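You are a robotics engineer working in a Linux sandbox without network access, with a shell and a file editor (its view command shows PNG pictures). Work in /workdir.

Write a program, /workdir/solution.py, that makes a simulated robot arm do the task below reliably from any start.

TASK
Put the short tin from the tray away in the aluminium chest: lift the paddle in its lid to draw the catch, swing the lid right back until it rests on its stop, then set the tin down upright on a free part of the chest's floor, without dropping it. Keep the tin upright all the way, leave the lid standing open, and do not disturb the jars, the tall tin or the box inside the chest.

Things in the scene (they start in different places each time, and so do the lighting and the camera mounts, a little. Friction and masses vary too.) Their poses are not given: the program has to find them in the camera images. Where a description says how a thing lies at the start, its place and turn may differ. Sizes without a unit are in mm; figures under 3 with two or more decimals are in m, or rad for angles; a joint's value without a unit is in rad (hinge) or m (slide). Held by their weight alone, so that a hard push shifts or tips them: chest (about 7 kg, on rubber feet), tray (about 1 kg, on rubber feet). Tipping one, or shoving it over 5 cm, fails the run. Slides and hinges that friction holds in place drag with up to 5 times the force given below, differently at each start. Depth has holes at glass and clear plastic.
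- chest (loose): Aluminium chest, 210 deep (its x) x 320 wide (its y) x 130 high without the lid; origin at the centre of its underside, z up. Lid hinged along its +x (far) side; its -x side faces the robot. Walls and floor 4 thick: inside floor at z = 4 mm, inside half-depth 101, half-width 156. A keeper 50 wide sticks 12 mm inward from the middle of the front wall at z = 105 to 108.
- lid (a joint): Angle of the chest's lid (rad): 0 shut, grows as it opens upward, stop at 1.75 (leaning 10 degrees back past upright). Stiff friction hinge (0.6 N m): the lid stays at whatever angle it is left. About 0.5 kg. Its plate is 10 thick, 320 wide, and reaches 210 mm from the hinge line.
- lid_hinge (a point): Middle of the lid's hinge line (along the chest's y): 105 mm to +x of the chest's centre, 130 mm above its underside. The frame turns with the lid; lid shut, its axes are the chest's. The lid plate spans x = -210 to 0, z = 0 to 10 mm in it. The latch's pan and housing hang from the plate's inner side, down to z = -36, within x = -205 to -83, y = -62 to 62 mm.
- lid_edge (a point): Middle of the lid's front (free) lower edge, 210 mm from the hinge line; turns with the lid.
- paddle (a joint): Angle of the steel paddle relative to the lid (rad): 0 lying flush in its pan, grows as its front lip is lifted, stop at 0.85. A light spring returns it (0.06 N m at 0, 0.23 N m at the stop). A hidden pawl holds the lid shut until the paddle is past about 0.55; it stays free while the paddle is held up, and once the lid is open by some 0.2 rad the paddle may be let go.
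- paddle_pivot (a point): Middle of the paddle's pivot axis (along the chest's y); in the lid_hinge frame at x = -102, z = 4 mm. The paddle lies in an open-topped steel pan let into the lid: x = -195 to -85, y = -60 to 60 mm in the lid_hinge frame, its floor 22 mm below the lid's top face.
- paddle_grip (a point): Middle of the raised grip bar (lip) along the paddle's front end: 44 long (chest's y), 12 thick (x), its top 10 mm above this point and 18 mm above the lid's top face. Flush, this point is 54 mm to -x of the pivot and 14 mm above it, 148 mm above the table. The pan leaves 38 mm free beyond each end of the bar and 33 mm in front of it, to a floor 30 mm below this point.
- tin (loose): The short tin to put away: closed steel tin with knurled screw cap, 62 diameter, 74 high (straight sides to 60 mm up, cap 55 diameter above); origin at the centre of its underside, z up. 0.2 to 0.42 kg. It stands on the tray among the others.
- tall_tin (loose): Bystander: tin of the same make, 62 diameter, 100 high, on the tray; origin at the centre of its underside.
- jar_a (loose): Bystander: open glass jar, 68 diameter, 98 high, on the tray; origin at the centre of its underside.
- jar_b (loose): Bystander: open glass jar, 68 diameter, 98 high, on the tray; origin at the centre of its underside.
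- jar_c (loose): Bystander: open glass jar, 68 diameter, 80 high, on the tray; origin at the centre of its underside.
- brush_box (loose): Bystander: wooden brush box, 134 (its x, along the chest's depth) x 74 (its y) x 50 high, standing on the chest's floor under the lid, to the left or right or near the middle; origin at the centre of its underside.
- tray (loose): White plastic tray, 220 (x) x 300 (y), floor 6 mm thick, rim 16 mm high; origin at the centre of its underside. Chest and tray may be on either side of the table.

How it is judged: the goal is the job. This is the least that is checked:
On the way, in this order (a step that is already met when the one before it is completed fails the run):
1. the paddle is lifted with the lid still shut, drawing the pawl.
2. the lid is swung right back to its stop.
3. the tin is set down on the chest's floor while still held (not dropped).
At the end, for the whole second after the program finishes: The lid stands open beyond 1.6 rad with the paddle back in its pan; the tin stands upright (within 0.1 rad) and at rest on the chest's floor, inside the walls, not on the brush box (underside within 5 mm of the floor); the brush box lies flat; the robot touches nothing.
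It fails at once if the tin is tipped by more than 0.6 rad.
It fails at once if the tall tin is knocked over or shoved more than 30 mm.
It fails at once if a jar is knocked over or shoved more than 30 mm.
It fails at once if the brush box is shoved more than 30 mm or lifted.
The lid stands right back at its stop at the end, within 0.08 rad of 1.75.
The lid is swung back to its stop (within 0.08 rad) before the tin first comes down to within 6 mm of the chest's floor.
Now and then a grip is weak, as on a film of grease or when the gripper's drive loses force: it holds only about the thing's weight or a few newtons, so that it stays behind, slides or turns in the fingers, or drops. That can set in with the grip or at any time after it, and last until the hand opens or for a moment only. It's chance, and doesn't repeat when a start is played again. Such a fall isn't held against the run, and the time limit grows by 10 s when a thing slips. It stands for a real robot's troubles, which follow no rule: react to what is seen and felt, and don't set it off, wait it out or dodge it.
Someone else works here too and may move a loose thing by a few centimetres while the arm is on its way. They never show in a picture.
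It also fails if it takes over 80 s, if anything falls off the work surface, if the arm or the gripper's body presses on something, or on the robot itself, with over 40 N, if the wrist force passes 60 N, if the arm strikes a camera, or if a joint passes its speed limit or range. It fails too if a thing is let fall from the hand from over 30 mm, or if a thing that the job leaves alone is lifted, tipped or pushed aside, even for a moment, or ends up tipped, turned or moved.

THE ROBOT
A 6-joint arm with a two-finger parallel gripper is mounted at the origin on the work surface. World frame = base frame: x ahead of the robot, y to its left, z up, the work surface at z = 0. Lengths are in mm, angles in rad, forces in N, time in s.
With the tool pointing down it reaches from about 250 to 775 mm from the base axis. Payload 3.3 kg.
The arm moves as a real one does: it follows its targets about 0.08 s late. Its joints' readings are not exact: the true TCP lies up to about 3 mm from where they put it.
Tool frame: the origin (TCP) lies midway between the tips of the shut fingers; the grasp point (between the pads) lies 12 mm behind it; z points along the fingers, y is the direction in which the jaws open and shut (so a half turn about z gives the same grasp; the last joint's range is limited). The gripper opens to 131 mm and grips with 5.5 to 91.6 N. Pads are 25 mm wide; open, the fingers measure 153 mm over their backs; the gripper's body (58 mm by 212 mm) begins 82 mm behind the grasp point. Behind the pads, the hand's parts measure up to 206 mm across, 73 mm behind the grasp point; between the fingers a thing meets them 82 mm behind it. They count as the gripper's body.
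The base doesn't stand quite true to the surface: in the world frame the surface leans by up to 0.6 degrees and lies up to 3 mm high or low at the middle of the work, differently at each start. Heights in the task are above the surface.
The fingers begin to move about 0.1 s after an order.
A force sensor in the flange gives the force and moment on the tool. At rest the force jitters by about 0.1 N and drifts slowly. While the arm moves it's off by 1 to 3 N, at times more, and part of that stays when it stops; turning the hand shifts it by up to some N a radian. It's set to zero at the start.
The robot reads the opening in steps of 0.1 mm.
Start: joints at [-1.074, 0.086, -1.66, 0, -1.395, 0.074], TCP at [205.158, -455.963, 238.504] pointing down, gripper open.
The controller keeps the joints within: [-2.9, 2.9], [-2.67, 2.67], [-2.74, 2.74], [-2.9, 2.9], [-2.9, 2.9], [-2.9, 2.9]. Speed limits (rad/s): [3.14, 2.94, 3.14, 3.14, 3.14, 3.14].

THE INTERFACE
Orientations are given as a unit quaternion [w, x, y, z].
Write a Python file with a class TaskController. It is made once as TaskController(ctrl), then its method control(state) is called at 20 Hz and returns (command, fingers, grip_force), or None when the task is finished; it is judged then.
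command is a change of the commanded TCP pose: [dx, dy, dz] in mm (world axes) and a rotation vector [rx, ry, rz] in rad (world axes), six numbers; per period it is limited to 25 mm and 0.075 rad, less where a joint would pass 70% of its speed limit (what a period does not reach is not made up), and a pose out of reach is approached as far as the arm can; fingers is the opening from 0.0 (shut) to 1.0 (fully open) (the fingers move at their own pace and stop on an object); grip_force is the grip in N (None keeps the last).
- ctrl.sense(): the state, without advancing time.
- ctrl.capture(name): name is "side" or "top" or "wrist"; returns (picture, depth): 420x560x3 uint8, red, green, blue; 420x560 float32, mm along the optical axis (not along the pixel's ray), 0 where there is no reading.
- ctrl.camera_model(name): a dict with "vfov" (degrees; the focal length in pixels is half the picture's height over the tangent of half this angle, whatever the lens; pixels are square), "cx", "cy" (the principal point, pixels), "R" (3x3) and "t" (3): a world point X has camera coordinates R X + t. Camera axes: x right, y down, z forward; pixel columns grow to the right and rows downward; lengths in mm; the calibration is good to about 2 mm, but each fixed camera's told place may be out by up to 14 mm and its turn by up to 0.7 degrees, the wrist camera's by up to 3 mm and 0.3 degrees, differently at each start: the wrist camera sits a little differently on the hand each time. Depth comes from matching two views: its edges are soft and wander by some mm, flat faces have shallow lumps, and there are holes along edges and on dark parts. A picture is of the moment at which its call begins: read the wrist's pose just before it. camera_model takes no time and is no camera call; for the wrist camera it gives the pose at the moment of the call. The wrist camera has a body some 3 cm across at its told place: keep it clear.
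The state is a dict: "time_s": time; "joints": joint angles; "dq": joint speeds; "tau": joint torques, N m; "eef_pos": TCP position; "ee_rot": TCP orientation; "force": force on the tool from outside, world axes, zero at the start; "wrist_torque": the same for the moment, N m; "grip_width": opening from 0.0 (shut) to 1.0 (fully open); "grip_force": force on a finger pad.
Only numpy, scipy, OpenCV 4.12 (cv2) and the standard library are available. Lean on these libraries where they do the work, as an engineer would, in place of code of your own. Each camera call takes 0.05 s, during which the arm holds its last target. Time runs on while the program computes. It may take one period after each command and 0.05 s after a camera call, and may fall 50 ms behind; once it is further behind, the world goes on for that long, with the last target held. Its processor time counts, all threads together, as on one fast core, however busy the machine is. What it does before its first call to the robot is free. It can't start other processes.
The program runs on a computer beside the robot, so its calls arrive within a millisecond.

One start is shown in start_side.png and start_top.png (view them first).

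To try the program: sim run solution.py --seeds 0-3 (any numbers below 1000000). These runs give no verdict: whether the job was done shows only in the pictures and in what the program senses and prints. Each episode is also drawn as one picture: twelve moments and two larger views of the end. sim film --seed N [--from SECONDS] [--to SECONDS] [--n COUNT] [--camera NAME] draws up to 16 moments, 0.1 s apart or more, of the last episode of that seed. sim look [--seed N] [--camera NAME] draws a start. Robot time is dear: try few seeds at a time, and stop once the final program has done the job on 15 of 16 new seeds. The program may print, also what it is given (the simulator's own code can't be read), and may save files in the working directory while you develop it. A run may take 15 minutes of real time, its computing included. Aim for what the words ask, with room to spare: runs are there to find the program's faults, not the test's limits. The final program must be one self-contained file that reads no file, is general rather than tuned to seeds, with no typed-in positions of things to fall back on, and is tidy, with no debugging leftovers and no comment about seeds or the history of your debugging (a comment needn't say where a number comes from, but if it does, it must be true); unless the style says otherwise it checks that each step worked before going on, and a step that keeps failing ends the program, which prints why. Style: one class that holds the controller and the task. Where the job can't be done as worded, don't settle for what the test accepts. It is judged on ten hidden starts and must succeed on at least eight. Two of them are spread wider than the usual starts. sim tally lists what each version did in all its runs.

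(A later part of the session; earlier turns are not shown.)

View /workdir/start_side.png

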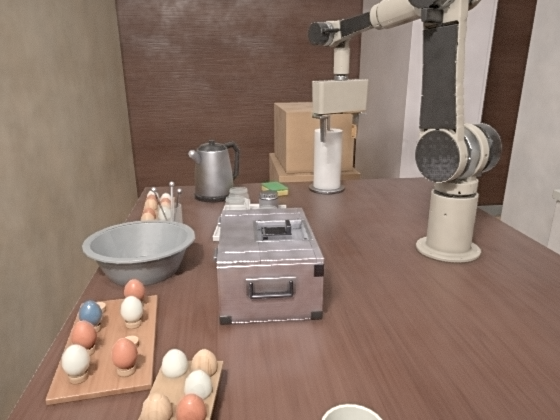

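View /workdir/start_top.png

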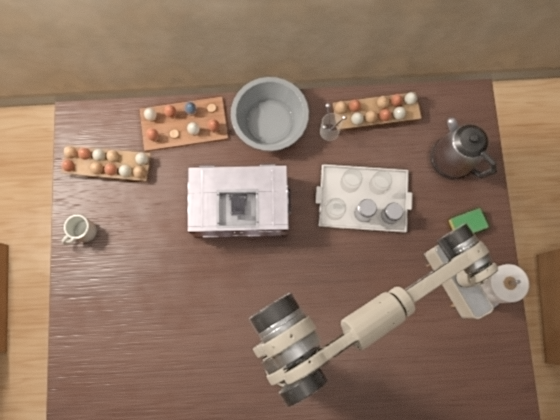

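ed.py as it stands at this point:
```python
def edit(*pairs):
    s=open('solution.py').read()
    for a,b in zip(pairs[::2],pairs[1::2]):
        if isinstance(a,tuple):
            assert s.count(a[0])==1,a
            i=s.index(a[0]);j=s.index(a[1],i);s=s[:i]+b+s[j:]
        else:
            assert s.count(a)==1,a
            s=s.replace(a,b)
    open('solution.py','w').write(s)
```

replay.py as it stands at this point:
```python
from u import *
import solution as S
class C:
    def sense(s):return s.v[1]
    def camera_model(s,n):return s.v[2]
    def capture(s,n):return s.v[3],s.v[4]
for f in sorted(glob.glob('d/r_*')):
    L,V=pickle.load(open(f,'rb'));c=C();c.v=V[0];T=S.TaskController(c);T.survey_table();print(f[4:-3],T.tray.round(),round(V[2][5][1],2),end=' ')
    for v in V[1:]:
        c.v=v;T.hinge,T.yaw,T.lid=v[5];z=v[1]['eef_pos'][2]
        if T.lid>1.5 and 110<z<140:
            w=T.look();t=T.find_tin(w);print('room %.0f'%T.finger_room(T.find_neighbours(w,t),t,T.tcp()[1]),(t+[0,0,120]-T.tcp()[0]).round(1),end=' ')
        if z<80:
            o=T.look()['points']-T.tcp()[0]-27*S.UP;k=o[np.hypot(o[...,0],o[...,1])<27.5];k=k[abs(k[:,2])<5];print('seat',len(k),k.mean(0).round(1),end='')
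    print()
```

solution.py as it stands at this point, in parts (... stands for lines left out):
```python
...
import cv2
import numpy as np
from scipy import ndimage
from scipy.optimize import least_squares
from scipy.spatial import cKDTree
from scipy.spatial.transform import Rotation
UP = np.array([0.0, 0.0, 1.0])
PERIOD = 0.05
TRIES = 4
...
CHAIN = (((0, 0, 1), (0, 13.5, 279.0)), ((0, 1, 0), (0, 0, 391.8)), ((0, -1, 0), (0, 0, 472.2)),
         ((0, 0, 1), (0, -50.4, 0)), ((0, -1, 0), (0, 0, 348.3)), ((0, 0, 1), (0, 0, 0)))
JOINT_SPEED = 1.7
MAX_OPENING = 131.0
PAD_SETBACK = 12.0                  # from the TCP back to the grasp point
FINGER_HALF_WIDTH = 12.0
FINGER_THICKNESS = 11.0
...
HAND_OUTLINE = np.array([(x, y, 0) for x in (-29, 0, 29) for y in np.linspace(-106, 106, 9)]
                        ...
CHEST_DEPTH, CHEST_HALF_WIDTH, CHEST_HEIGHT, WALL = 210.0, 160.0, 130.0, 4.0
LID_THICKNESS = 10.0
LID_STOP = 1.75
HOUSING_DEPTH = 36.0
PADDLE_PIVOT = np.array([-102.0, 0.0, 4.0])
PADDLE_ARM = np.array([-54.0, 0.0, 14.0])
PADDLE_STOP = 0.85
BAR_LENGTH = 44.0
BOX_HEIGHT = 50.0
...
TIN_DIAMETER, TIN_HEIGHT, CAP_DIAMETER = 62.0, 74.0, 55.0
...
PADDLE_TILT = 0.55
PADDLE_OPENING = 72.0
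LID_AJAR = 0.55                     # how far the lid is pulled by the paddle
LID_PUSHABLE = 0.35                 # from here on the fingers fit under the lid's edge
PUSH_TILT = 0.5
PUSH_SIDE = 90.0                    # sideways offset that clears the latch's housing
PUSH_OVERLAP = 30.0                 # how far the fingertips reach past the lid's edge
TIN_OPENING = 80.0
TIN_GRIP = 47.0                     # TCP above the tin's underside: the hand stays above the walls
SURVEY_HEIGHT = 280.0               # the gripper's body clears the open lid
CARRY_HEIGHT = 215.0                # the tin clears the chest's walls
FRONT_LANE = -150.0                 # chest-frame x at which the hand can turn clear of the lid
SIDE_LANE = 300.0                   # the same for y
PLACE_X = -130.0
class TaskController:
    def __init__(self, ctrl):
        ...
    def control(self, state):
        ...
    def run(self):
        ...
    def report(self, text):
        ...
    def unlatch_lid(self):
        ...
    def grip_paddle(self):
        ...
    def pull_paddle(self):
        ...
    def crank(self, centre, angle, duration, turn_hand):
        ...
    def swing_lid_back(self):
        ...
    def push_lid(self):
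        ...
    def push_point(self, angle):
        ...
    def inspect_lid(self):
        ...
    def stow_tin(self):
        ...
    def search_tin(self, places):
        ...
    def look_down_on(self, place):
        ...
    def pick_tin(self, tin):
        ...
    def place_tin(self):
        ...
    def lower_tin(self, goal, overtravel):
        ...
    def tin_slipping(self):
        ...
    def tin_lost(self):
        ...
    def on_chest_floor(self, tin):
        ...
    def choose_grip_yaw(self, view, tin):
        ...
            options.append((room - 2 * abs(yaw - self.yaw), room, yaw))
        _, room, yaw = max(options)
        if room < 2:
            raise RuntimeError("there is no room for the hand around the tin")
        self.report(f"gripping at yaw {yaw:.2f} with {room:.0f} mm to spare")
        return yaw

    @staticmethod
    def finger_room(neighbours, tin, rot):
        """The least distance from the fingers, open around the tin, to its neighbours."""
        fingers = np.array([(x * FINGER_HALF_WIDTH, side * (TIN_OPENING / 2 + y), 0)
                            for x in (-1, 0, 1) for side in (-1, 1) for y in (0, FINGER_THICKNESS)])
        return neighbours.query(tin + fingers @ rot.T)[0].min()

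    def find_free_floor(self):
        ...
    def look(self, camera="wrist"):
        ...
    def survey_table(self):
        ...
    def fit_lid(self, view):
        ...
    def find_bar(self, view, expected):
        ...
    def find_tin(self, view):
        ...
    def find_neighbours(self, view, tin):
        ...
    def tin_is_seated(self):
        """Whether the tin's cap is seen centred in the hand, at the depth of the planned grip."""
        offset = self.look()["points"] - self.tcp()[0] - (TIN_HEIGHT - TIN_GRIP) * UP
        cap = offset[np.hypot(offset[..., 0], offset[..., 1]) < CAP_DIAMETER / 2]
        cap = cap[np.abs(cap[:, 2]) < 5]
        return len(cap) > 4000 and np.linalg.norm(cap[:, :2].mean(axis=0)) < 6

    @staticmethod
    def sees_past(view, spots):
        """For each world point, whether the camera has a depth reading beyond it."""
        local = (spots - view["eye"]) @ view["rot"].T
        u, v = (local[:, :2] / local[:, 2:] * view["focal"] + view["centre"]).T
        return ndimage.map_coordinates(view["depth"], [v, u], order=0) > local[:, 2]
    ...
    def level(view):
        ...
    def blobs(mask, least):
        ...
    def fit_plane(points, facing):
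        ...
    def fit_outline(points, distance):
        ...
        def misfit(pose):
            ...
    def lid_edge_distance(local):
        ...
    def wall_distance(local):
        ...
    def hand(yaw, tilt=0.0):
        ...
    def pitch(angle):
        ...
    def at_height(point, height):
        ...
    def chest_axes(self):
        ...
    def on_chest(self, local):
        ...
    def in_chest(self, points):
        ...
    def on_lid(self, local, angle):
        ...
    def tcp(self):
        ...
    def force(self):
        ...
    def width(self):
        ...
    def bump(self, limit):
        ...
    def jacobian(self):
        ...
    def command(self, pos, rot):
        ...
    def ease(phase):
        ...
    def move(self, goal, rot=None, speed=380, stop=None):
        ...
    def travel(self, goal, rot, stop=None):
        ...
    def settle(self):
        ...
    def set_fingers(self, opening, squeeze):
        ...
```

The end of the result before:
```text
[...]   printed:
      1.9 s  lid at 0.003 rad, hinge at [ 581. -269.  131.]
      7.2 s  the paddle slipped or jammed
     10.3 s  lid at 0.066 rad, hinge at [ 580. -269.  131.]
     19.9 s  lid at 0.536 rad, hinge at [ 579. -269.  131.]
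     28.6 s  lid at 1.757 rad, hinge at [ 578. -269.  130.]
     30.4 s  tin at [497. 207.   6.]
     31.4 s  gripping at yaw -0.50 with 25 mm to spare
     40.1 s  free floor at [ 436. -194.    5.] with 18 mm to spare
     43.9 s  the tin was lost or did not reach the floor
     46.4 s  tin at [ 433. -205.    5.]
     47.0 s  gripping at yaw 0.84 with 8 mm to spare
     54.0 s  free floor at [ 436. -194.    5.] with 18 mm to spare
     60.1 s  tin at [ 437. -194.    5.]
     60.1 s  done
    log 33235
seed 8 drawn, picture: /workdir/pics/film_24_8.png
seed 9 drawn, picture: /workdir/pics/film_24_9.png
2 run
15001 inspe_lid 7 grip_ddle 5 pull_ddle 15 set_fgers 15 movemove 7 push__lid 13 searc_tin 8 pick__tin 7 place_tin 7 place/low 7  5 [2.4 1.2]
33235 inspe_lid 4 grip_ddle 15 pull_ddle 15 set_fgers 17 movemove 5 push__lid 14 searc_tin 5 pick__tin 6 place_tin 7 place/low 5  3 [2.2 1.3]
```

```bash
cd /workdir; python3 - <<'E'
from ed import edit
edit(('        offset = self.look()["points"]','    @staticmethod'),
'''        points = self.look()["points"]
        tcp, tool = self.tcp()
        local = (points - tcp) @ tool + (0, 0, TIN_HEIGHT - TIN_GRIP)
        cap = local[(np.abs(local) < (45, 12, 5)).all(axis=2)]
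        # The gripper's body may hide the cap's far edge, so go by the near one.
        return len(cap) > 1500 and abs(np.percentile(cap[:, 0], 99) - CAP_DIAMETER / 2) < 7

''')
s=open('replay.py').read();i=s.index("            o=T.look()");s=s[:i]+'''            o=(T.look()['points']-T.tcp()[0])@T.tcp()[1]+[0,0,27];k=o[(abs(o)<(45,12,5)).all(2)];print('seat',T.tin_is_seated(),len(k),len(k) and (np.percentile(k[:,0],99).round(1),np.median(k[:,2]).round(1)),end=' ')
    print()
''';open('replay.py','w').write(s)
E
python3 replay.py | sed 's/np.float64//g;s/room [0-9]* \[[^]]*\]//g'; cat solution.py
```

```text
13875 [534. 233.   0.] 0.04  seat False 22 ((-13.2), (1.7))  seat True 3268 ((27.2), (1.1)) 
15001 [ 508. -212.    0.] 0.15  seat True 3349 ((27.1), (0.2)) seat True 3345 ((27.2), (0.1))  seat True 3354 ((27.7), (0.2)) seat True 3358 ((27.6), (0.2)) 
17864 [418. 283.   0.] -0.16  seat True 3315 ((28.3), (1.1)) 
20592 [587. 290.   0.] -0.14  seat True 2824 ((27.1), (1.0)) 
21024 [426. 354.   0.] -0.19  seat True 3238 ((27.3), (0.0)) 
27071 [430. 205.   0.] -0.1  seat True 3530 ((27.5), (0.1)) 
27585 [ 537. -272.    0.] -0.24  seat True 2955 ((27.2), (1.2)) 
2793 [ 447. -236.    0.] -0.2  seat True 3318 ((27.2), (0.0)) 
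33235 [474. 105.   0.] 0.15  seat True 3255 ((26.5), (0.0)) seat True 3238 ((26.3), (-0.0))  seat True 3243 ((26.6), (0.0)) seat True 3239 ((26.3), (-0.1)) 
34035 [406. -63.   0.] -0.28  seat True 3441 ((27.5), (0.1)) 
34114 [ 476. -307.    0.] -0.26  seat True 3280 ((27.4), (-0.3)) 
36437 [450. 435.   0.] -0.14  seat True 3325 ((27.0), (0.3)) 
40740 [ 467. -132.    0.] -0.08  seat True 3115 ((27.0), (0.2)) 
50470 [496. 221.   0.] 0.24  seat True 3366 ((26.9), (0.8)) 
6008 [570. -87.   0.] -0.24  seat True 3476 ((27.2), (0.8)) 
7266 [ 475. -220.    0.] -0.08  seat True 3358 ((27.5), (1.1)) 
8048 [474.  93.   0.] 0.19   seat True 3477 ((27.3), (-0.1)) 
"""Open the latched chest and put the short tin from the tray away in it.

The hand pinches the ends of the paddle's grip bar, lifts the paddle and pulls the lid ajar
by it. It then pushes the lid back to its stop from underneath, and carries the tin in.

Units are mm, rad, N and s. The chest's frame used here has the chest's axes and its origin
in the middle of the hinge line. Methods that move the robot are generators which yield one
command per control period.
"""
import cv2
import numpy as np
from scipy import ndimage
from scipy.optimize import least_squares
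from scipy.spatial import cKDTree
from scipy.spatial.transform import Rotation

UP = np.array([0.0, 0.0, 1.0])
PERIOD = 0.05
TRIES = 4

# Arm: each joint's axis and the link that follows it.
CHAIN = (((0, 0, 1), (0, 13.5, 279.0)), ((0, 1, 0), (0, 0, 391.8)), ((0, -1, 0), (0, 0, 472.2)),
         ((0, 0, 1), (0, -50.4, 0)), ((0, -1, 0), (0, 0, 348.3)), ((0, 0, 1), (0, 0, 0)))
JOINT_SPEED = 1.7
MAX_OPENING = 131.0
PAD_SETBACK = 12.0                  # from the TCP back to the grasp point
FINGER_HALF_WIDTH = 12.0
FINGER_THICKNESS = 11.0
# Outline of the gripper's body and the camera, seen along the fingers.
HAND_OUTLINE = np.array([(x, y, 0) for x in (-29, 0, 29) for y in np.linspace(-106, 106, 9)]
                        + [(88, -12, 0), (88, 20, 0)])

# Chest; the paddle's points are in the lid's frame.
CHEST_DEPTH, CHEST_HALF_WIDTH, CHEST_HEIGHT, WALL = 210.0, 160.0, 130.0, 4.0
LID_THICKNESS = 10.0
LID_STOP = 1.75
HOUSING_DEPTH = 36.0
PADDLE_PIVOT = np.array([-102.0, 0.0, 4.0])
PADDLE_ARM = np.array([-54.0, 0.0, 14.0])
PADDLE_STOP = 0.85
BAR_LENGTH = 44.0
BOX_HEIGHT = 50.0

# Tin.
TIN_DIAMETER, TIN_HEIGHT, CAP_DIAMETER = 62.0, 74.0, 55.0

# Plan. A tilt leans the fingers away from the robot.
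PADDLE_TILT = 0.55
PADDLE_OPENING = 72.0
LID_AJAR = 0.55                     # how far the lid is pulled by the paddle
LID_PUSHABLE = 0.35                 # from here on the fingers fit under the lid's edge
PUSH_TILT = 0.5
PUSH_SIDE = 90.0                    # sideways offset that clears the latch's housing
PUSH_OVERLAP = 30.0                 # how far the fingertips reach past the lid's edge
TIN_OPENING = 80.0
TIN_GRIP = 47.0                     # TCP above the tin's underside: the hand stays above the walls
SURVEY_HEIGHT = 280.0               # the gripper's body clears the open lid
CARRY_HEIGHT = 215.0                # the tin clears the chest's walls
FRONT_LANE = -150.0                 # chest-frame x at which the hand can turn clear of the lid
SIDE_LANE = 300.0                   # the same for y
PLACE_X = -130.0


class TaskController:
    def __init__(self, ctrl):
        self.ctrl = ctrl
        self.state = ctrl.sense()
        self.pos, self.rot = self.tcp()         # commanded pose
        self.opening, self.squeeze = MAX_OPENING, 20.0
        self.hinge = self.yaw = self.lid = self.tray = self.clutter = None
        self.task = self.run()

    def control(self, state):
        self.state = state
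        try:
            return next(self.task, None)
        except RuntimeError as reason:
            self.report(f"giving up: {reason}")
            return None

    def run(self):
        self.survey_table()
        yield from self.unlatch_lid()
        yield from self.swing_lid_back()
        yield from self.stow_tin()
        self.report("done")

    def report(self, text):
        print(f"{self.state['time_s']:5.1f} s  {text}")

    # ------------------------------------------------------------------ opening the chest

    def unlatch_lid(self):
        """Draw the catch and leave the lid far enough ajar to get the fingers under it."""
        yield from self.inspect_lid()
        for _ in range(TRIES):
            if (yield from self.grip_paddle()):
                yield from self.pull_paddle()
            yield from self.set_fingers(PADDLE_OPENING, 20)
            yield from self.move(self.pos - 60 * self.rot[:, 2])
            yield from self.inspect_lid()
            if self.lid > LID_PUSHABLE:
                return
        raise RuntimeError("the lid does not come up by its paddle")

    def grip_paddle(self):
        """Pinch the grip bar by its ends, lightly enough for it to pivot between the pads."""
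        bar = self.on_lid(PADDLE_PIVOT + PADDLE_ARM, self.lid)
        rot = self.hand(self.yaw, max(PADDLE_TILT - self.lid, 0))
        along = rot[:, 2]
        self.opening = PADDLE_OPENING
        yield from self.move(bar - 35 * along, rot)
        yield from self.settle()
        seen = self.find_bar(self.look(), bar)
        if seen is None or np.linalg.norm(seen - bar) > 7:
            self.report("the paddle is not where it was")
            return False
        if not (yield from self.move(seen + PAD_SETBACK * along, speed=80, stop=self.bump(10))):
            self.report("bumped into something on the way to the paddle")
            return False
        yield from self.settle()
        self.rest_force = self.force()
        yield from self.set_fingers(0, 20)
        if abs(self.width() - BAR_LENGTH) > 5:
            self.report("missed the paddle")
            return False
        return True

    def pull_paddle(self):
        """Lift the paddle to its stop, then the lid by the paddle."""
        pivot = self.on_lid(PADDLE_PIVOT, self.lid)
        held = yield from self.crank(pivot, PADDLE_STOP, 1.5, turn_hand=False)
        if held:
            yield from self.set_fingers(0, 80)
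            held = yield from self.crank(self.hinge, LID_AJAR - self.lid, 2.5, turn_hand=True)
        if not held:
            self.report("the paddle slipped or jammed")

    def crank(self, centre, angle, duration, turn_hand):
        """Carry the held bar about an axis parallel to the hinge, yielding to off-path force."""
        axis = self.chest_axes()[:, 1]
        shares = np.diff(self.ease(np.linspace(0, 1, round(duration / PERIOD) + 1)))
        for share in shares:
            force = self.force() - self.rest_force
            if self.width() < BAR_LENGTH - 8 or np.linalg.norm(force) > 45:
                return False
            turn = Rotation.from_rotvec(axis * angle * share).as_matrix()
            arm = turn @ (self.pos - PAD_SETBACK * self.rot[:, 2] - centre)
            tangent = np.cross(axis, arm) / np.linalg.norm(arm)
            give = np.clip(0.015 * (force - (force @ tangent) * tangent), -0.4, 0.4)
            rot = turn @ self.rot if turn_hand else self.rot
            yield self.command(centre + arm + give + PAD_SETBACK * rot[:, 2], rot)
        return True

    def swing_lid_back(self):
        for _ in range(TRIES):
            yield from self.push_lid()
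            yield from self.inspect_lid()
            if self.lid > LID_STOP - 0.04:
                return
        raise RuntimeError("the lid does not go back to its stop")

    def push_lid(self):
        """Get the shut fingers under the lid's edge and push until the stop is felt."""
        rot = self.hand(self.yaw, PUSH_TILT)
        axes = self.chest_axes()
        angle = self.lid - 0.1
        start = self.push_point(angle)
        before = start - 65 * rot[:, 2]
        self.opening, self.squeeze = 0, 40
        yield from self.move(before, rot)
        if not (yield from self.move(start, speed=100, stop=self.bump(10))):
            self.report("bumped into something on the way under the lid")
            yield from self.move(before)
            return
        yield from self.settle()
        rest, rate, drag = self.force(), 0.0, []
        while angle < LID_STOP + 0.08:
            push = (rest - self.force()) @ axes @ self.pitch(angle)[:, 2]
            if push > 32 or (len(drag) > 6 and push > np.median(drag) + 3.5):
                break
            if angle > LID_STOP - 0.12:
                drag.append(push)
            rate = min(rate + 0.05, np.clip(2.5 * (LID_STOP - 0.08 - angle), 0.06, 0.55))
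            angle += rate * PERIOD
            yield self.command(self.push_point(angle), rot)
        self.lid = min(angle, LID_STOP)
        yield from self.move(self.pos - 60 * axes[:, 0])

    def push_point(self, angle):
        """TCP at which the fingers' upper side touches the lid when it stands at this angle."""
        axes, rot = self.chest_axes(), self.hand(self.yaw, PUSH_TILT)
        # Push on the side nearer the robot, unless that would bring the wrist over the base.
        lateral = self.hinge @ axes[:, 1]
        side = np.copysign(PUSH_SIDE, lateral if abs(lateral) < 200 else -lateral)
        edge = self.on_lid((-CHEST_DEPTH, side, 0), angle)
        # The edge rides on the fingers until the lid is the steeper; then their tips push.
        inward = axes @ self.pitch(max(angle, np.pi / 2 - PUSH_TILT))[:, 0]
        return edge + PUSH_OVERLAP * inward - FINGER_HALF_WIDTH * rot[:, 0]

    def inspect_lid(self):
        """Measure the chest's pose and the lid's angle from where the whole lid is in view."""
        for attempt in range(TRIES):
            raised = self.lid > 1.0
            x, z, tilt = (-150, 215, 0.65) if raised else (-215, 185, 0.4)
            yield from self.move(self.on_chest((x - 20 * attempt, 0, z + 10 * attempt)),
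                                 self.hand(self.yaw, tilt))
            yield from self.settle()
            if self.fit_lid(self.look()) and raised == (self.lid > 1.0):
                self.report(f"lid at {self.lid:.3f} rad, hinge at {self.hinge.round()}")
                return
        raise RuntimeError("the lid cannot be made out")

    # ------------------------------------------------------------------ moving the tin

    def stow_tin(self):
        tin = yield from self.search_tin([self.tray])
        for _ in range(TRIES + 1):
            placed = (yield from self.pick_tin(tin)) and (yield from self.place_tin())
            last = self.pos
            yield from self.set_fingers(min(TIN_OPENING, self.width() + 14), 20)
            yield from self.move(self.at_height(last, SURVEY_HEIGHT))
            middle = self.on_chest((-CHEST_DEPTH / 2, 0, 0))
            tin = yield from self.search_tin([last, middle, self.tray])
            if placed and self.on_chest_floor(tin):
                return
        raise RuntimeError("the tin could not be set down in the chest")

    def search_tin(self, places):
        """Look down on each place in turn; returns the middle of the tin's underside."""
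        for place in places:
            tin = self.find_tin((yield from self.look_down_on(place)))
            if tin is not None:
                self.report(f"tin at {tin.round()}")
                return tin
        raise RuntimeError("the short tin is not seen standing upright anywhere")

    def look_down_on(self, place):
        rot = self.hand(self.yaw)
        self.opening = MAX_OPENING
        yield from self.travel(self.at_height(place - 80 * rot[:, 0], SURVEY_HEIGHT), rot)
        yield from self.settle()
        return self.look()

    def pick_tin(self, tin):
        """Grip the tin between its neighbours and raise it to the carrying height."""
        view = yield from self.look_down_on(tin)
        tin = self.find_tin(view)
        if tin is None:
            return False
        rot = self.hand(self.choose_grip_yaw(view, tin))
        self.opening = TIN_OPENING
        yield from self.move(self.at_height(tin, SURVEY_HEIGHT), rot)
        yield from self.move(tin + 120 * UP)
        yield from self.settle()
        view = self.look()
        seen = self.find_tin(view)
        if (seen is None or np.linalg.norm(seen - tin) > 7
                or self.finger_room(self.find_neighbours(view, seen), seen, rot) < 2):
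            self.report("the tin or a neighbour is not where it was")
            return False
        grip = seen + TIN_GRIP * UP
        if not (yield from self.move(grip, speed=80, stop=self.bump(5))):
            self.report("bumped into something on the way to the tin")
            return False
        yield from self.settle()
        if not self.tin_is_seated():
            self.report("the tin is not between the fingers")
            return False
        yield from self.set_fingers(0, 20)
        if abs(self.width() - TIN_DIAMETER) > 3:
            self.report("missed the tin")
            return False
        yield from self.set_fingers(0, 60)
        if (yield from self.move(grip + 10 * UP, stop=self.tin_slipping)):
            yield from self.settle()
            if self.tin_is_seated() and (yield from self.move(self.at_height(grip, CARRY_HEIGHT),
                                                              speed=220, stop=self.tin_slipping)):
                return True
        self.report("the tin slips in the fingers")
        if not self.tin_lost():
            yield from self.lower_tin(grip, overtravel=0)
        return False

    def place_tin(self):
        """Carry the tin over the chest, find free floor there and lower the tin onto it."""
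        lookout = self.at_height(self.on_chest((-CHEST_DEPTH - 15, 0, 0)), CARRY_HEIGHT + 15)
        held = yield from self.travel(lookout, self.hand(self.yaw), stop=self.tin_lost)
        if held:
            spot = (yield from self.find_free_floor()) + TIN_GRIP * UP
            held = yield from self.move(self.at_height(spot, CARRY_HEIGHT), self.hand(self.yaw),
                                        stop=self.tin_lost)
        if held and (yield from self.lower_tin(spot, overtravel=8)):
            return True
        self.report("the tin was lost or did not reach the floor")
        return False

    def lower_tin(self, goal, overtravel):
        """Lower the tin until it stands, as expected with the TCP at goal; False if lost or blocked."""
        hanging = self.force()[2]
        if self.pos[2] > goal[2] + 18:
< truncated lines 319-407 >
...edianBlur(depth, 3)
        rot = np.asarray(model["R"])
        eye = -rot.T @ model["t"]
        focal = depth.shape[0] / 2 / np.tan(np.radians(model["vfov"]) / 2)
        centre = np.array([model["cx"], model["cy"]])
        v, u = np.indices(depth.shape)
        rays = np.dstack([(u - centre[0]) / focal, (v - centre[1]) / focal, np.ones(depth.shape)]) @ rot
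        points = eye + rays * depth[..., None]
        tcp, tool = self.tcp()
        x, y, z = np.moveaxis((points - tcp) @ tool, 2, 0)
        fingers = (np.abs(x) < 20) & (z < 8) & (np.abs(np.abs(y) - self.width() / 2 - 7) < 13)
        body = (np.abs(x) < 60) & (z < -55) & (np.abs(y) < 115)
        hand = cv2.dilate(((fingers | body) & (depth > 0)).astype(np.uint8), np.ones((11, 11)))
        return dict(picture=picture, depth=depth, points=points, valid=(depth > 0) & (hand == 0),
                    rays=rays, eye=eye, rot=rot, focal=focal, centre=centre)

    def survey_table(self):
        """Find the chest and the tray roughly, from the top camera."""
        view = self.look("top")
        points, valid = view["points"], view["valid"]
        origin, normal = self.fit_plane(points[valid & (np.abs(points[..., 2]) < 40)][::20], UP)
        height = (points - origin) @ normal
        options = []
        for blob in self.blobs(valid & (np.abs(height - CHEST_HEIGHT) < 35), 1500):
            centre, size, turn = cv2.minAreaRect(points[blob][:, :2].astype(np.float32))
            misfit = np.abs(np.sort(size) - (CHEST_DEPTH, 2 * CHEST_HALF_WIDTH)).sum()
            options.append((misfit, centre, np.radians((turn + 45) % 90 - 45)))
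        if not options or min(options)[0] > 120:
            raise RuntimeError("the chest is not seen")
        _, centre, self.yaw = min(options)
        self.hinge = np.append(centre, CHEST_HEIGHT) + self.chest_axes()[:, 0] * CHEST_DEPTH / 2
        self.lid = 0.0
        tall = points[valid & (height > CHEST_HEIGHT - 10)]
        self.clutter = cKDTree(tall[self.wall_distance(self.in_chest(tall)) > 25, :2])

        # The tray is the low patch within reach that is whitest against its surroundings.
        ground = view["eye"] - view["rays"] * (view["eye"][2] / view["rays"][..., 2:])
        white = view["picture"].min(axis=2).astype(np.float32)
        low = valid & (np.abs(height) < 25)
        white[valid & ~low] = np.median(white[low])
        span = round(200 * view["focal"] / view["eye"][2])
        score = cv2.blur(white, (span, span)) - cv2.blur(white, (3 * span, 3 * span))
        reach = np.linalg.norm(ground, axis=2)
        score[(ground[..., 0] < 300) | (reach > 800)] = -np.inf
        self.tray = ground[np.unravel_index(score.argmax(), score.shape)]

    def fit_lid(self, view):
        """Update the hinge, yaw and lid angle from the lid's visible face and its outline."""
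        points, valid = view["points"], view["valid"]
        local = self.in_chest(points[valid][::5])
        radius = np.hypot(local[:, 0], local[:, 2])
        plate = local[(np.abs(np.abs(local[:, 1]) - 105) < 35) & (np.abs(radius - 125) < 70)
                      & (local[:, 2] > -5) & (local[:, 0] < 0.3 * local[:, 2] + 15)]
        if len(plate) < 200:
            return False
        angles = np.arange(0, LID_STOP + 0.1, 0.03)
        near = np.abs(plate[:, [0, 2]] @ [np.sin(angles), np.cos(angles)] - LID_THICKNESS / 2) < 15
        best = near.sum(axis=0).argmax()
        guess = self.chest_axes() @ self.pitch(angles[best])
        origin, normal = self.fit_plane(self.on_chest(plate[near[:, best]]), guess[:, 2])
        across = guess[:, 1] - (guess[:, 1] @ normal) * normal
        across /= np.linalg.norm(across)
        axes = np.column_stack([np.cross(across, normal), across, normal])
        origin = self.hinge + ((origin - self.hinge) @ normal) * normal
        local = (points - origin) @ axes
        face = max(self.blobs(valid & (np.abs(local[..., 2]) < 6), 5000), key=np.sum, default=None)
        if face is None:
            return False
        face = ndimage.binary_fill_holes(face)
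        rim = local[face & ~ndimage.binary_erosion(face, border_value=1)]
        fit = self.fit_outline(rim[rim[:, 0] < -40], self.lid_edge_distance)
        if fit is None:
            return False
        sees_top = (view["eye"] - origin) @ normal > 0
        self.hinge = origin + axes @ fit[0] - sees_top * LID_THICKNESS * normal
        axes = axes @ Rotation.from_euler("z", fit[1]).as_matrix()
        self.yaw = np.arctan2(-axes[0, 1], axes[1, 1])
        self.lid = np.arctan2(-axes[2, 0], axes[2, 2])
        return True

    def find_bar(self, view, expected):
        """The middle of the paddle's grip bar, from its top face, or None."""
        axes = self.chest_axes() @ self.pitch(self.lid)
        local = (view["points"][view["valid"]] - expected) @ axes
        local = local[(np.abs(local - (0, 0, 10)) < (25, 35, 10)).all(axis=1)]
        if len(local) < 150:
            return None
        top = np.percentile(local[:, 2], 80)
        x, y, _ = np.percentile(local[local[:, 2] > top - 3], (3, 97), axis=0).mean(axis=0)
        return expected + axes @ (x, y, top - 10)

    def find_tin(self, view):
        """The middle of the short tin's underside, from its level round cap, or None."""
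        points = view["points"]
        cap_height = self.hinge[2] - CHEST_HEIGHT + WALL + TIN_HEIGHT
        lift = points[..., 2] - cap_height
        plausible = (np.abs(lift) < 15) | (np.abs(lift - BOX_HEIGHT) < 6)
        options = []
        for blob in self.blobs(self.level(view) & plausible, 400):
            middle = np.median(points[blob], axis=0)
            near = points[view["valid"] & (np.abs(points[..., 2] - middle[2]) < 3.5)]
            cap = near[np.linalg.norm(near - middle, axis=1) < CAP_DIAMETER * 0.7]
            hull = cv2.convexHull(cap[:, :2].astype(np.float32))
            if hull is None or len(hull) < 5:
                continue
            centre, size, _ = cv2.fitEllipse(hull)
            options.append((np.abs(np.array(size) - CAP_DIAMETER).max(), *centre, middle[2] - TIN_HEIGHT))
        return np.array(min(options)[1:]) if options and min(options)[0] < 9 else None

    def find_neighbours(self, view, tin):
        """A search tree of the spots around the tin at which something stands."""
        # Glass gives no depth, so a spot is free only where the camera sees past it.
        spots = tin + np.mgrid[-90:91:2, -90:91:2, 0:1].reshape(3, -1).T
        taken = np.linalg.norm(spots - tin, axis=1) > TIN_DIAMETER / 2 + 6
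        for height in (15, 45, 72):
            taken &= ~self.sees_past(view, spots + height * UP)
        walls = np.abs(self.wall_distance(self.in_chest(spots)) - WALL / 2) < WALL / 2
        tops = view["points"][self.level(view)][::2] - tin
        reach = np.hypot(tops[:, 0], tops[:, 1])
        tops = tops[(tops[:, 2] > TIN_GRIP - 8) & (reach > TIN_DIAMETER / 2 + 3) & (reach < 90)]
        return cKDTree(np.vstack([spots[taken | walls], tin + tops * (1, 1, 0)]))

    def tin_is_seated(self):
        """Whether the tin's cap is seen centred in the hand, at the depth of the planned grip."""
        points = self.look()["points"]
        tcp, tool = self.tcp()
        local = (points - tcp) @ tool + (0, 0, TIN_HEIGHT - TIN_GRIP)
        cap = local[(np.abs(local) < (45, 12, 5)).all(axis=2)]
        # The gripper's body may hide the cap's far edge, so go by the near one.
        return len(cap) > 1500 and abs(np.percentile(cap[:, 0], 99) - CAP_DIAMETER / 2) < 7

    @staticmethod
    def sees_past(view, spots):
        """For each world point, whether the camera has a depth reading beyond it."""
        local = (spots - view["eye"]) @ view["rot"].T
        u, v = (local[:, :2] / local[:, 2:] * view["focal"] + view["centre"]).T
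        return ndimage.map_coordinates(view["depth"], [v, u], order=0) > local[:, 2]

    @staticmethod
    def level(view):
        """Mask of the pixels on level faces."""
        height = view["points"][..., 2].astype(np.float32)
        return view["valid"] & (cv2.morphologyEx(height, cv2.MORPH_GRADIENT, np.ones((5, 5))) < 4)

    @staticmethod
    def blobs(mask, least):
        """Masks of the connected patches with more than this many pixels."""
        mask = cv2.morphologyEx(mask.astype(np.uint8), cv2.MORPH_OPEN, np.ones((3, 3)))
        count, labels, stats, _ = cv2.connectedComponentsWithStats(mask, connectivity=4)
        return [labels == i for i in range(1, count) if stats[i, cv2.CC_STAT_AREA] > least]

    @staticmethod
    def fit_plane(points, facing):
        """A point and the normal of the plane through most of the points."""
        for _ in range(5):
            origin = points.mean(axis=0)
            normal = np.linalg.eigh(np.cov(points.T))[1][:, 0]
            error = np.abs((points - origin) @ normal)
            points = points[error <= 3.5 * np.median(error)]
        return origin, normal * np.sign(normal @ facing)

    @staticmethod
    def fit_outline(points, distance):
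        """The shift and turn about z that lay an outline on the points, or None if none does."""
        def misfit(pose):
            return distance((points - (*pose[:2], 0)) @ Rotation.from_euler("z", pose[2]).as_matrix())

        if len(points) < 100:
            return None
        pose = np.zeros(3)
        for scale in (25, 6, 1.5):
            pose = least_squares(misfit, pose, loss="cauchy", f_scale=scale, x_scale=(10, 10, 0.1),
                                 ftol=1e-4).x
        if np.mean(np.abs(misfit(pose)) < 4) < 0.6:
            return None
        return np.append(pose[:2], 0), pose[2]

    # ------------------------------------------------------------------ geometry

    @staticmethod
    def lid_edge_distance(local):
        """How far lid-frame points lie outside the lid's three free edges."""
        return np.maximum(-local[:, 0] - CHEST_DEPTH, np.abs(local[:, 1]) - CHEST_HALF_WIDTH)

    @staticmethod
    def wall_distance(local):
        """How far chest-frame points lie outside the walls' inner faces."""
        return WALL + np.maximum(np.abs(local[:, 0] + CHEST_DEPTH / 2) - CHEST_DEPTH / 2,
                                 np.abs(local[:, 1]) - CHEST_HALF_WIDTH)

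    @staticmethod
    def hand(yaw, tilt=0.0):
        """Tool axes pointing down, with the camera on the side that yaw points to."""
        return Rotation.from_euler("ZYX", (yaw, -tilt, np.pi)).as_matrix()

    @staticmethod
    def pitch(angle):
        return Rotation.from_euler("y", angle).as_matrix()

    @staticmethod
    def at_height(point, height):
        return np.array([point[0], point[1], height])

    def chest_axes(self):
        return Rotation.from_euler("z", self.yaw).as_matrix()

    def on_chest(self, local):
        return self.hinge + np.asarray(local) @ self.chest_axes().T

    def in_chest(self, points):
        return (points - self.hinge) @ self.chest_axes()

    def on_lid(self, local, angle):
        return self.on_chest(self.pitch(angle) @ local)

    # ------------------------------------------------------------------ motion and sensing

    def tcp(self):
        rot = Rotation.from_quat(self.state["ee_rot"], scalar_first=True)
        return np.array(self.state["eef_pos"]), rot.as_matrix()

    def force(self):
        return np.array(self.state["force"])

    def width(self):
        return self.state["grip_width"] * MAX_OPENING

    def bump(self, limit):
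        """A test for the force having changed by more than the limit from what it is now."""
        rest = self.force()
        return lambda: np.linalg.norm(self.force() - rest) > limit

    def jacobian(self):
        rot, tip, axes, origins = np.eye(3), np.zeros(3), [], []
        for angle, (axis, link) in zip(self.state["joints"], CHAIN):
            axes.append(rot @ axis)
            origins.append(tip)
            rot = rot @ Rotation.from_rotvec(np.multiply(axis, angle)).as_matrix()
            tip = tip + rot @ link
        return np.hstack([np.cross(axes, tip - np.array(origins)), axes]).T

    def command(self, pos, rot):
        """The command for one period that takes the commanded pose to the given one."""
        change = np.append(pos - self.pos, Rotation.from_matrix(rot @ self.rot.T).as_rotvec())
        self.pos, self.rot = pos, rot
        return change, self.opening / MAX_OPENING, self.squeeze

    @staticmethod
    def ease(phase):
        return phase * phase * (3 - 2 * phase)

    def move(self, goal, rot=None, speed=380, stop=None):
        """Move in a straight line at up to this speed; returns False if stop() cut it short."""
        start, start_rot = self.pos, self.rot
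        shift = goal - start
        turn = np.zeros(3) if rot is None else Rotation.from_matrix(rot @ start_rot.T).as_rotvec()
        length, angle = np.linalg.norm(shift), np.linalg.norm(turn)
        duration = max(1.5 * length / speed, np.sqrt(length / 200), 1.2 * angle, np.sqrt(angle), PERIOD)
        phase = 0.0
        while phase < 1:
            if stop and stop():
                return False
            sweep = np.abs(np.linalg.solve(self.jacobian(), np.append(shift, turn))).max()
            ahead = min(phase + PERIOD / duration, 1)
            excess = sweep * (self.ease(ahead) - self.ease(phase)) / (JOINT_SPEED * PERIOD)
            phase = ahead if excess <= 1 else phase + (ahead - phase) / excess
            share = self.ease(phase)
            yield self.command(start + share * shift,
                               Rotation.from_rotvec(share * turn).as_matrix() @ start_rot)
        return True

    def travel(self, goal, rot, stop=None):
        """Like move, but going round the front of the open lid."""
        start, end = self.in_chest(self.pos), self.in_chest(goal)
        legs = [(goal, rot)]
        if abs(start[1] - end[1]) > CHEST_HALF_WIDTH:
            for local, held_rot in ((end, rot), (start, self.rot)):
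                if local[0] > FRONT_LANE + 25:
                    corner = (FRONT_LANE, np.clip(local[1], -SIDE_LANE, SIDE_LANE), local[2])
                    legs.insert(0, (self.on_chest(corner), held_rot))
        for point, leg_rot in legs:
            if not (yield from self.move(point, leg_rot, stop=stop)):
                return False
        return True

    def settle(self):
        """Wait for the arm to come to rest on its target."""
        for tick in range(12):
            yield self.command(self.pos, self.rot)
            still = np.abs(self.state["dq"]).max() < 0.02
            if tick >= 3 and still and np.linalg.norm(self.tcp()[0] - self.pos) < 1:
                return

    def set_fingers(self, opening, squeeze):
        """Order an opening and a grip force, and wait until the fingers have stopped."""
        self.opening, self.squeeze = opening, squeeze
        widths = []
        while len(widths) < 6 or (np.ptp(widths[-3:]) > 0.25 and len(widths) < 40):
            yield self.command(self.pos, self.rot)
            widths.append(self.width())
```

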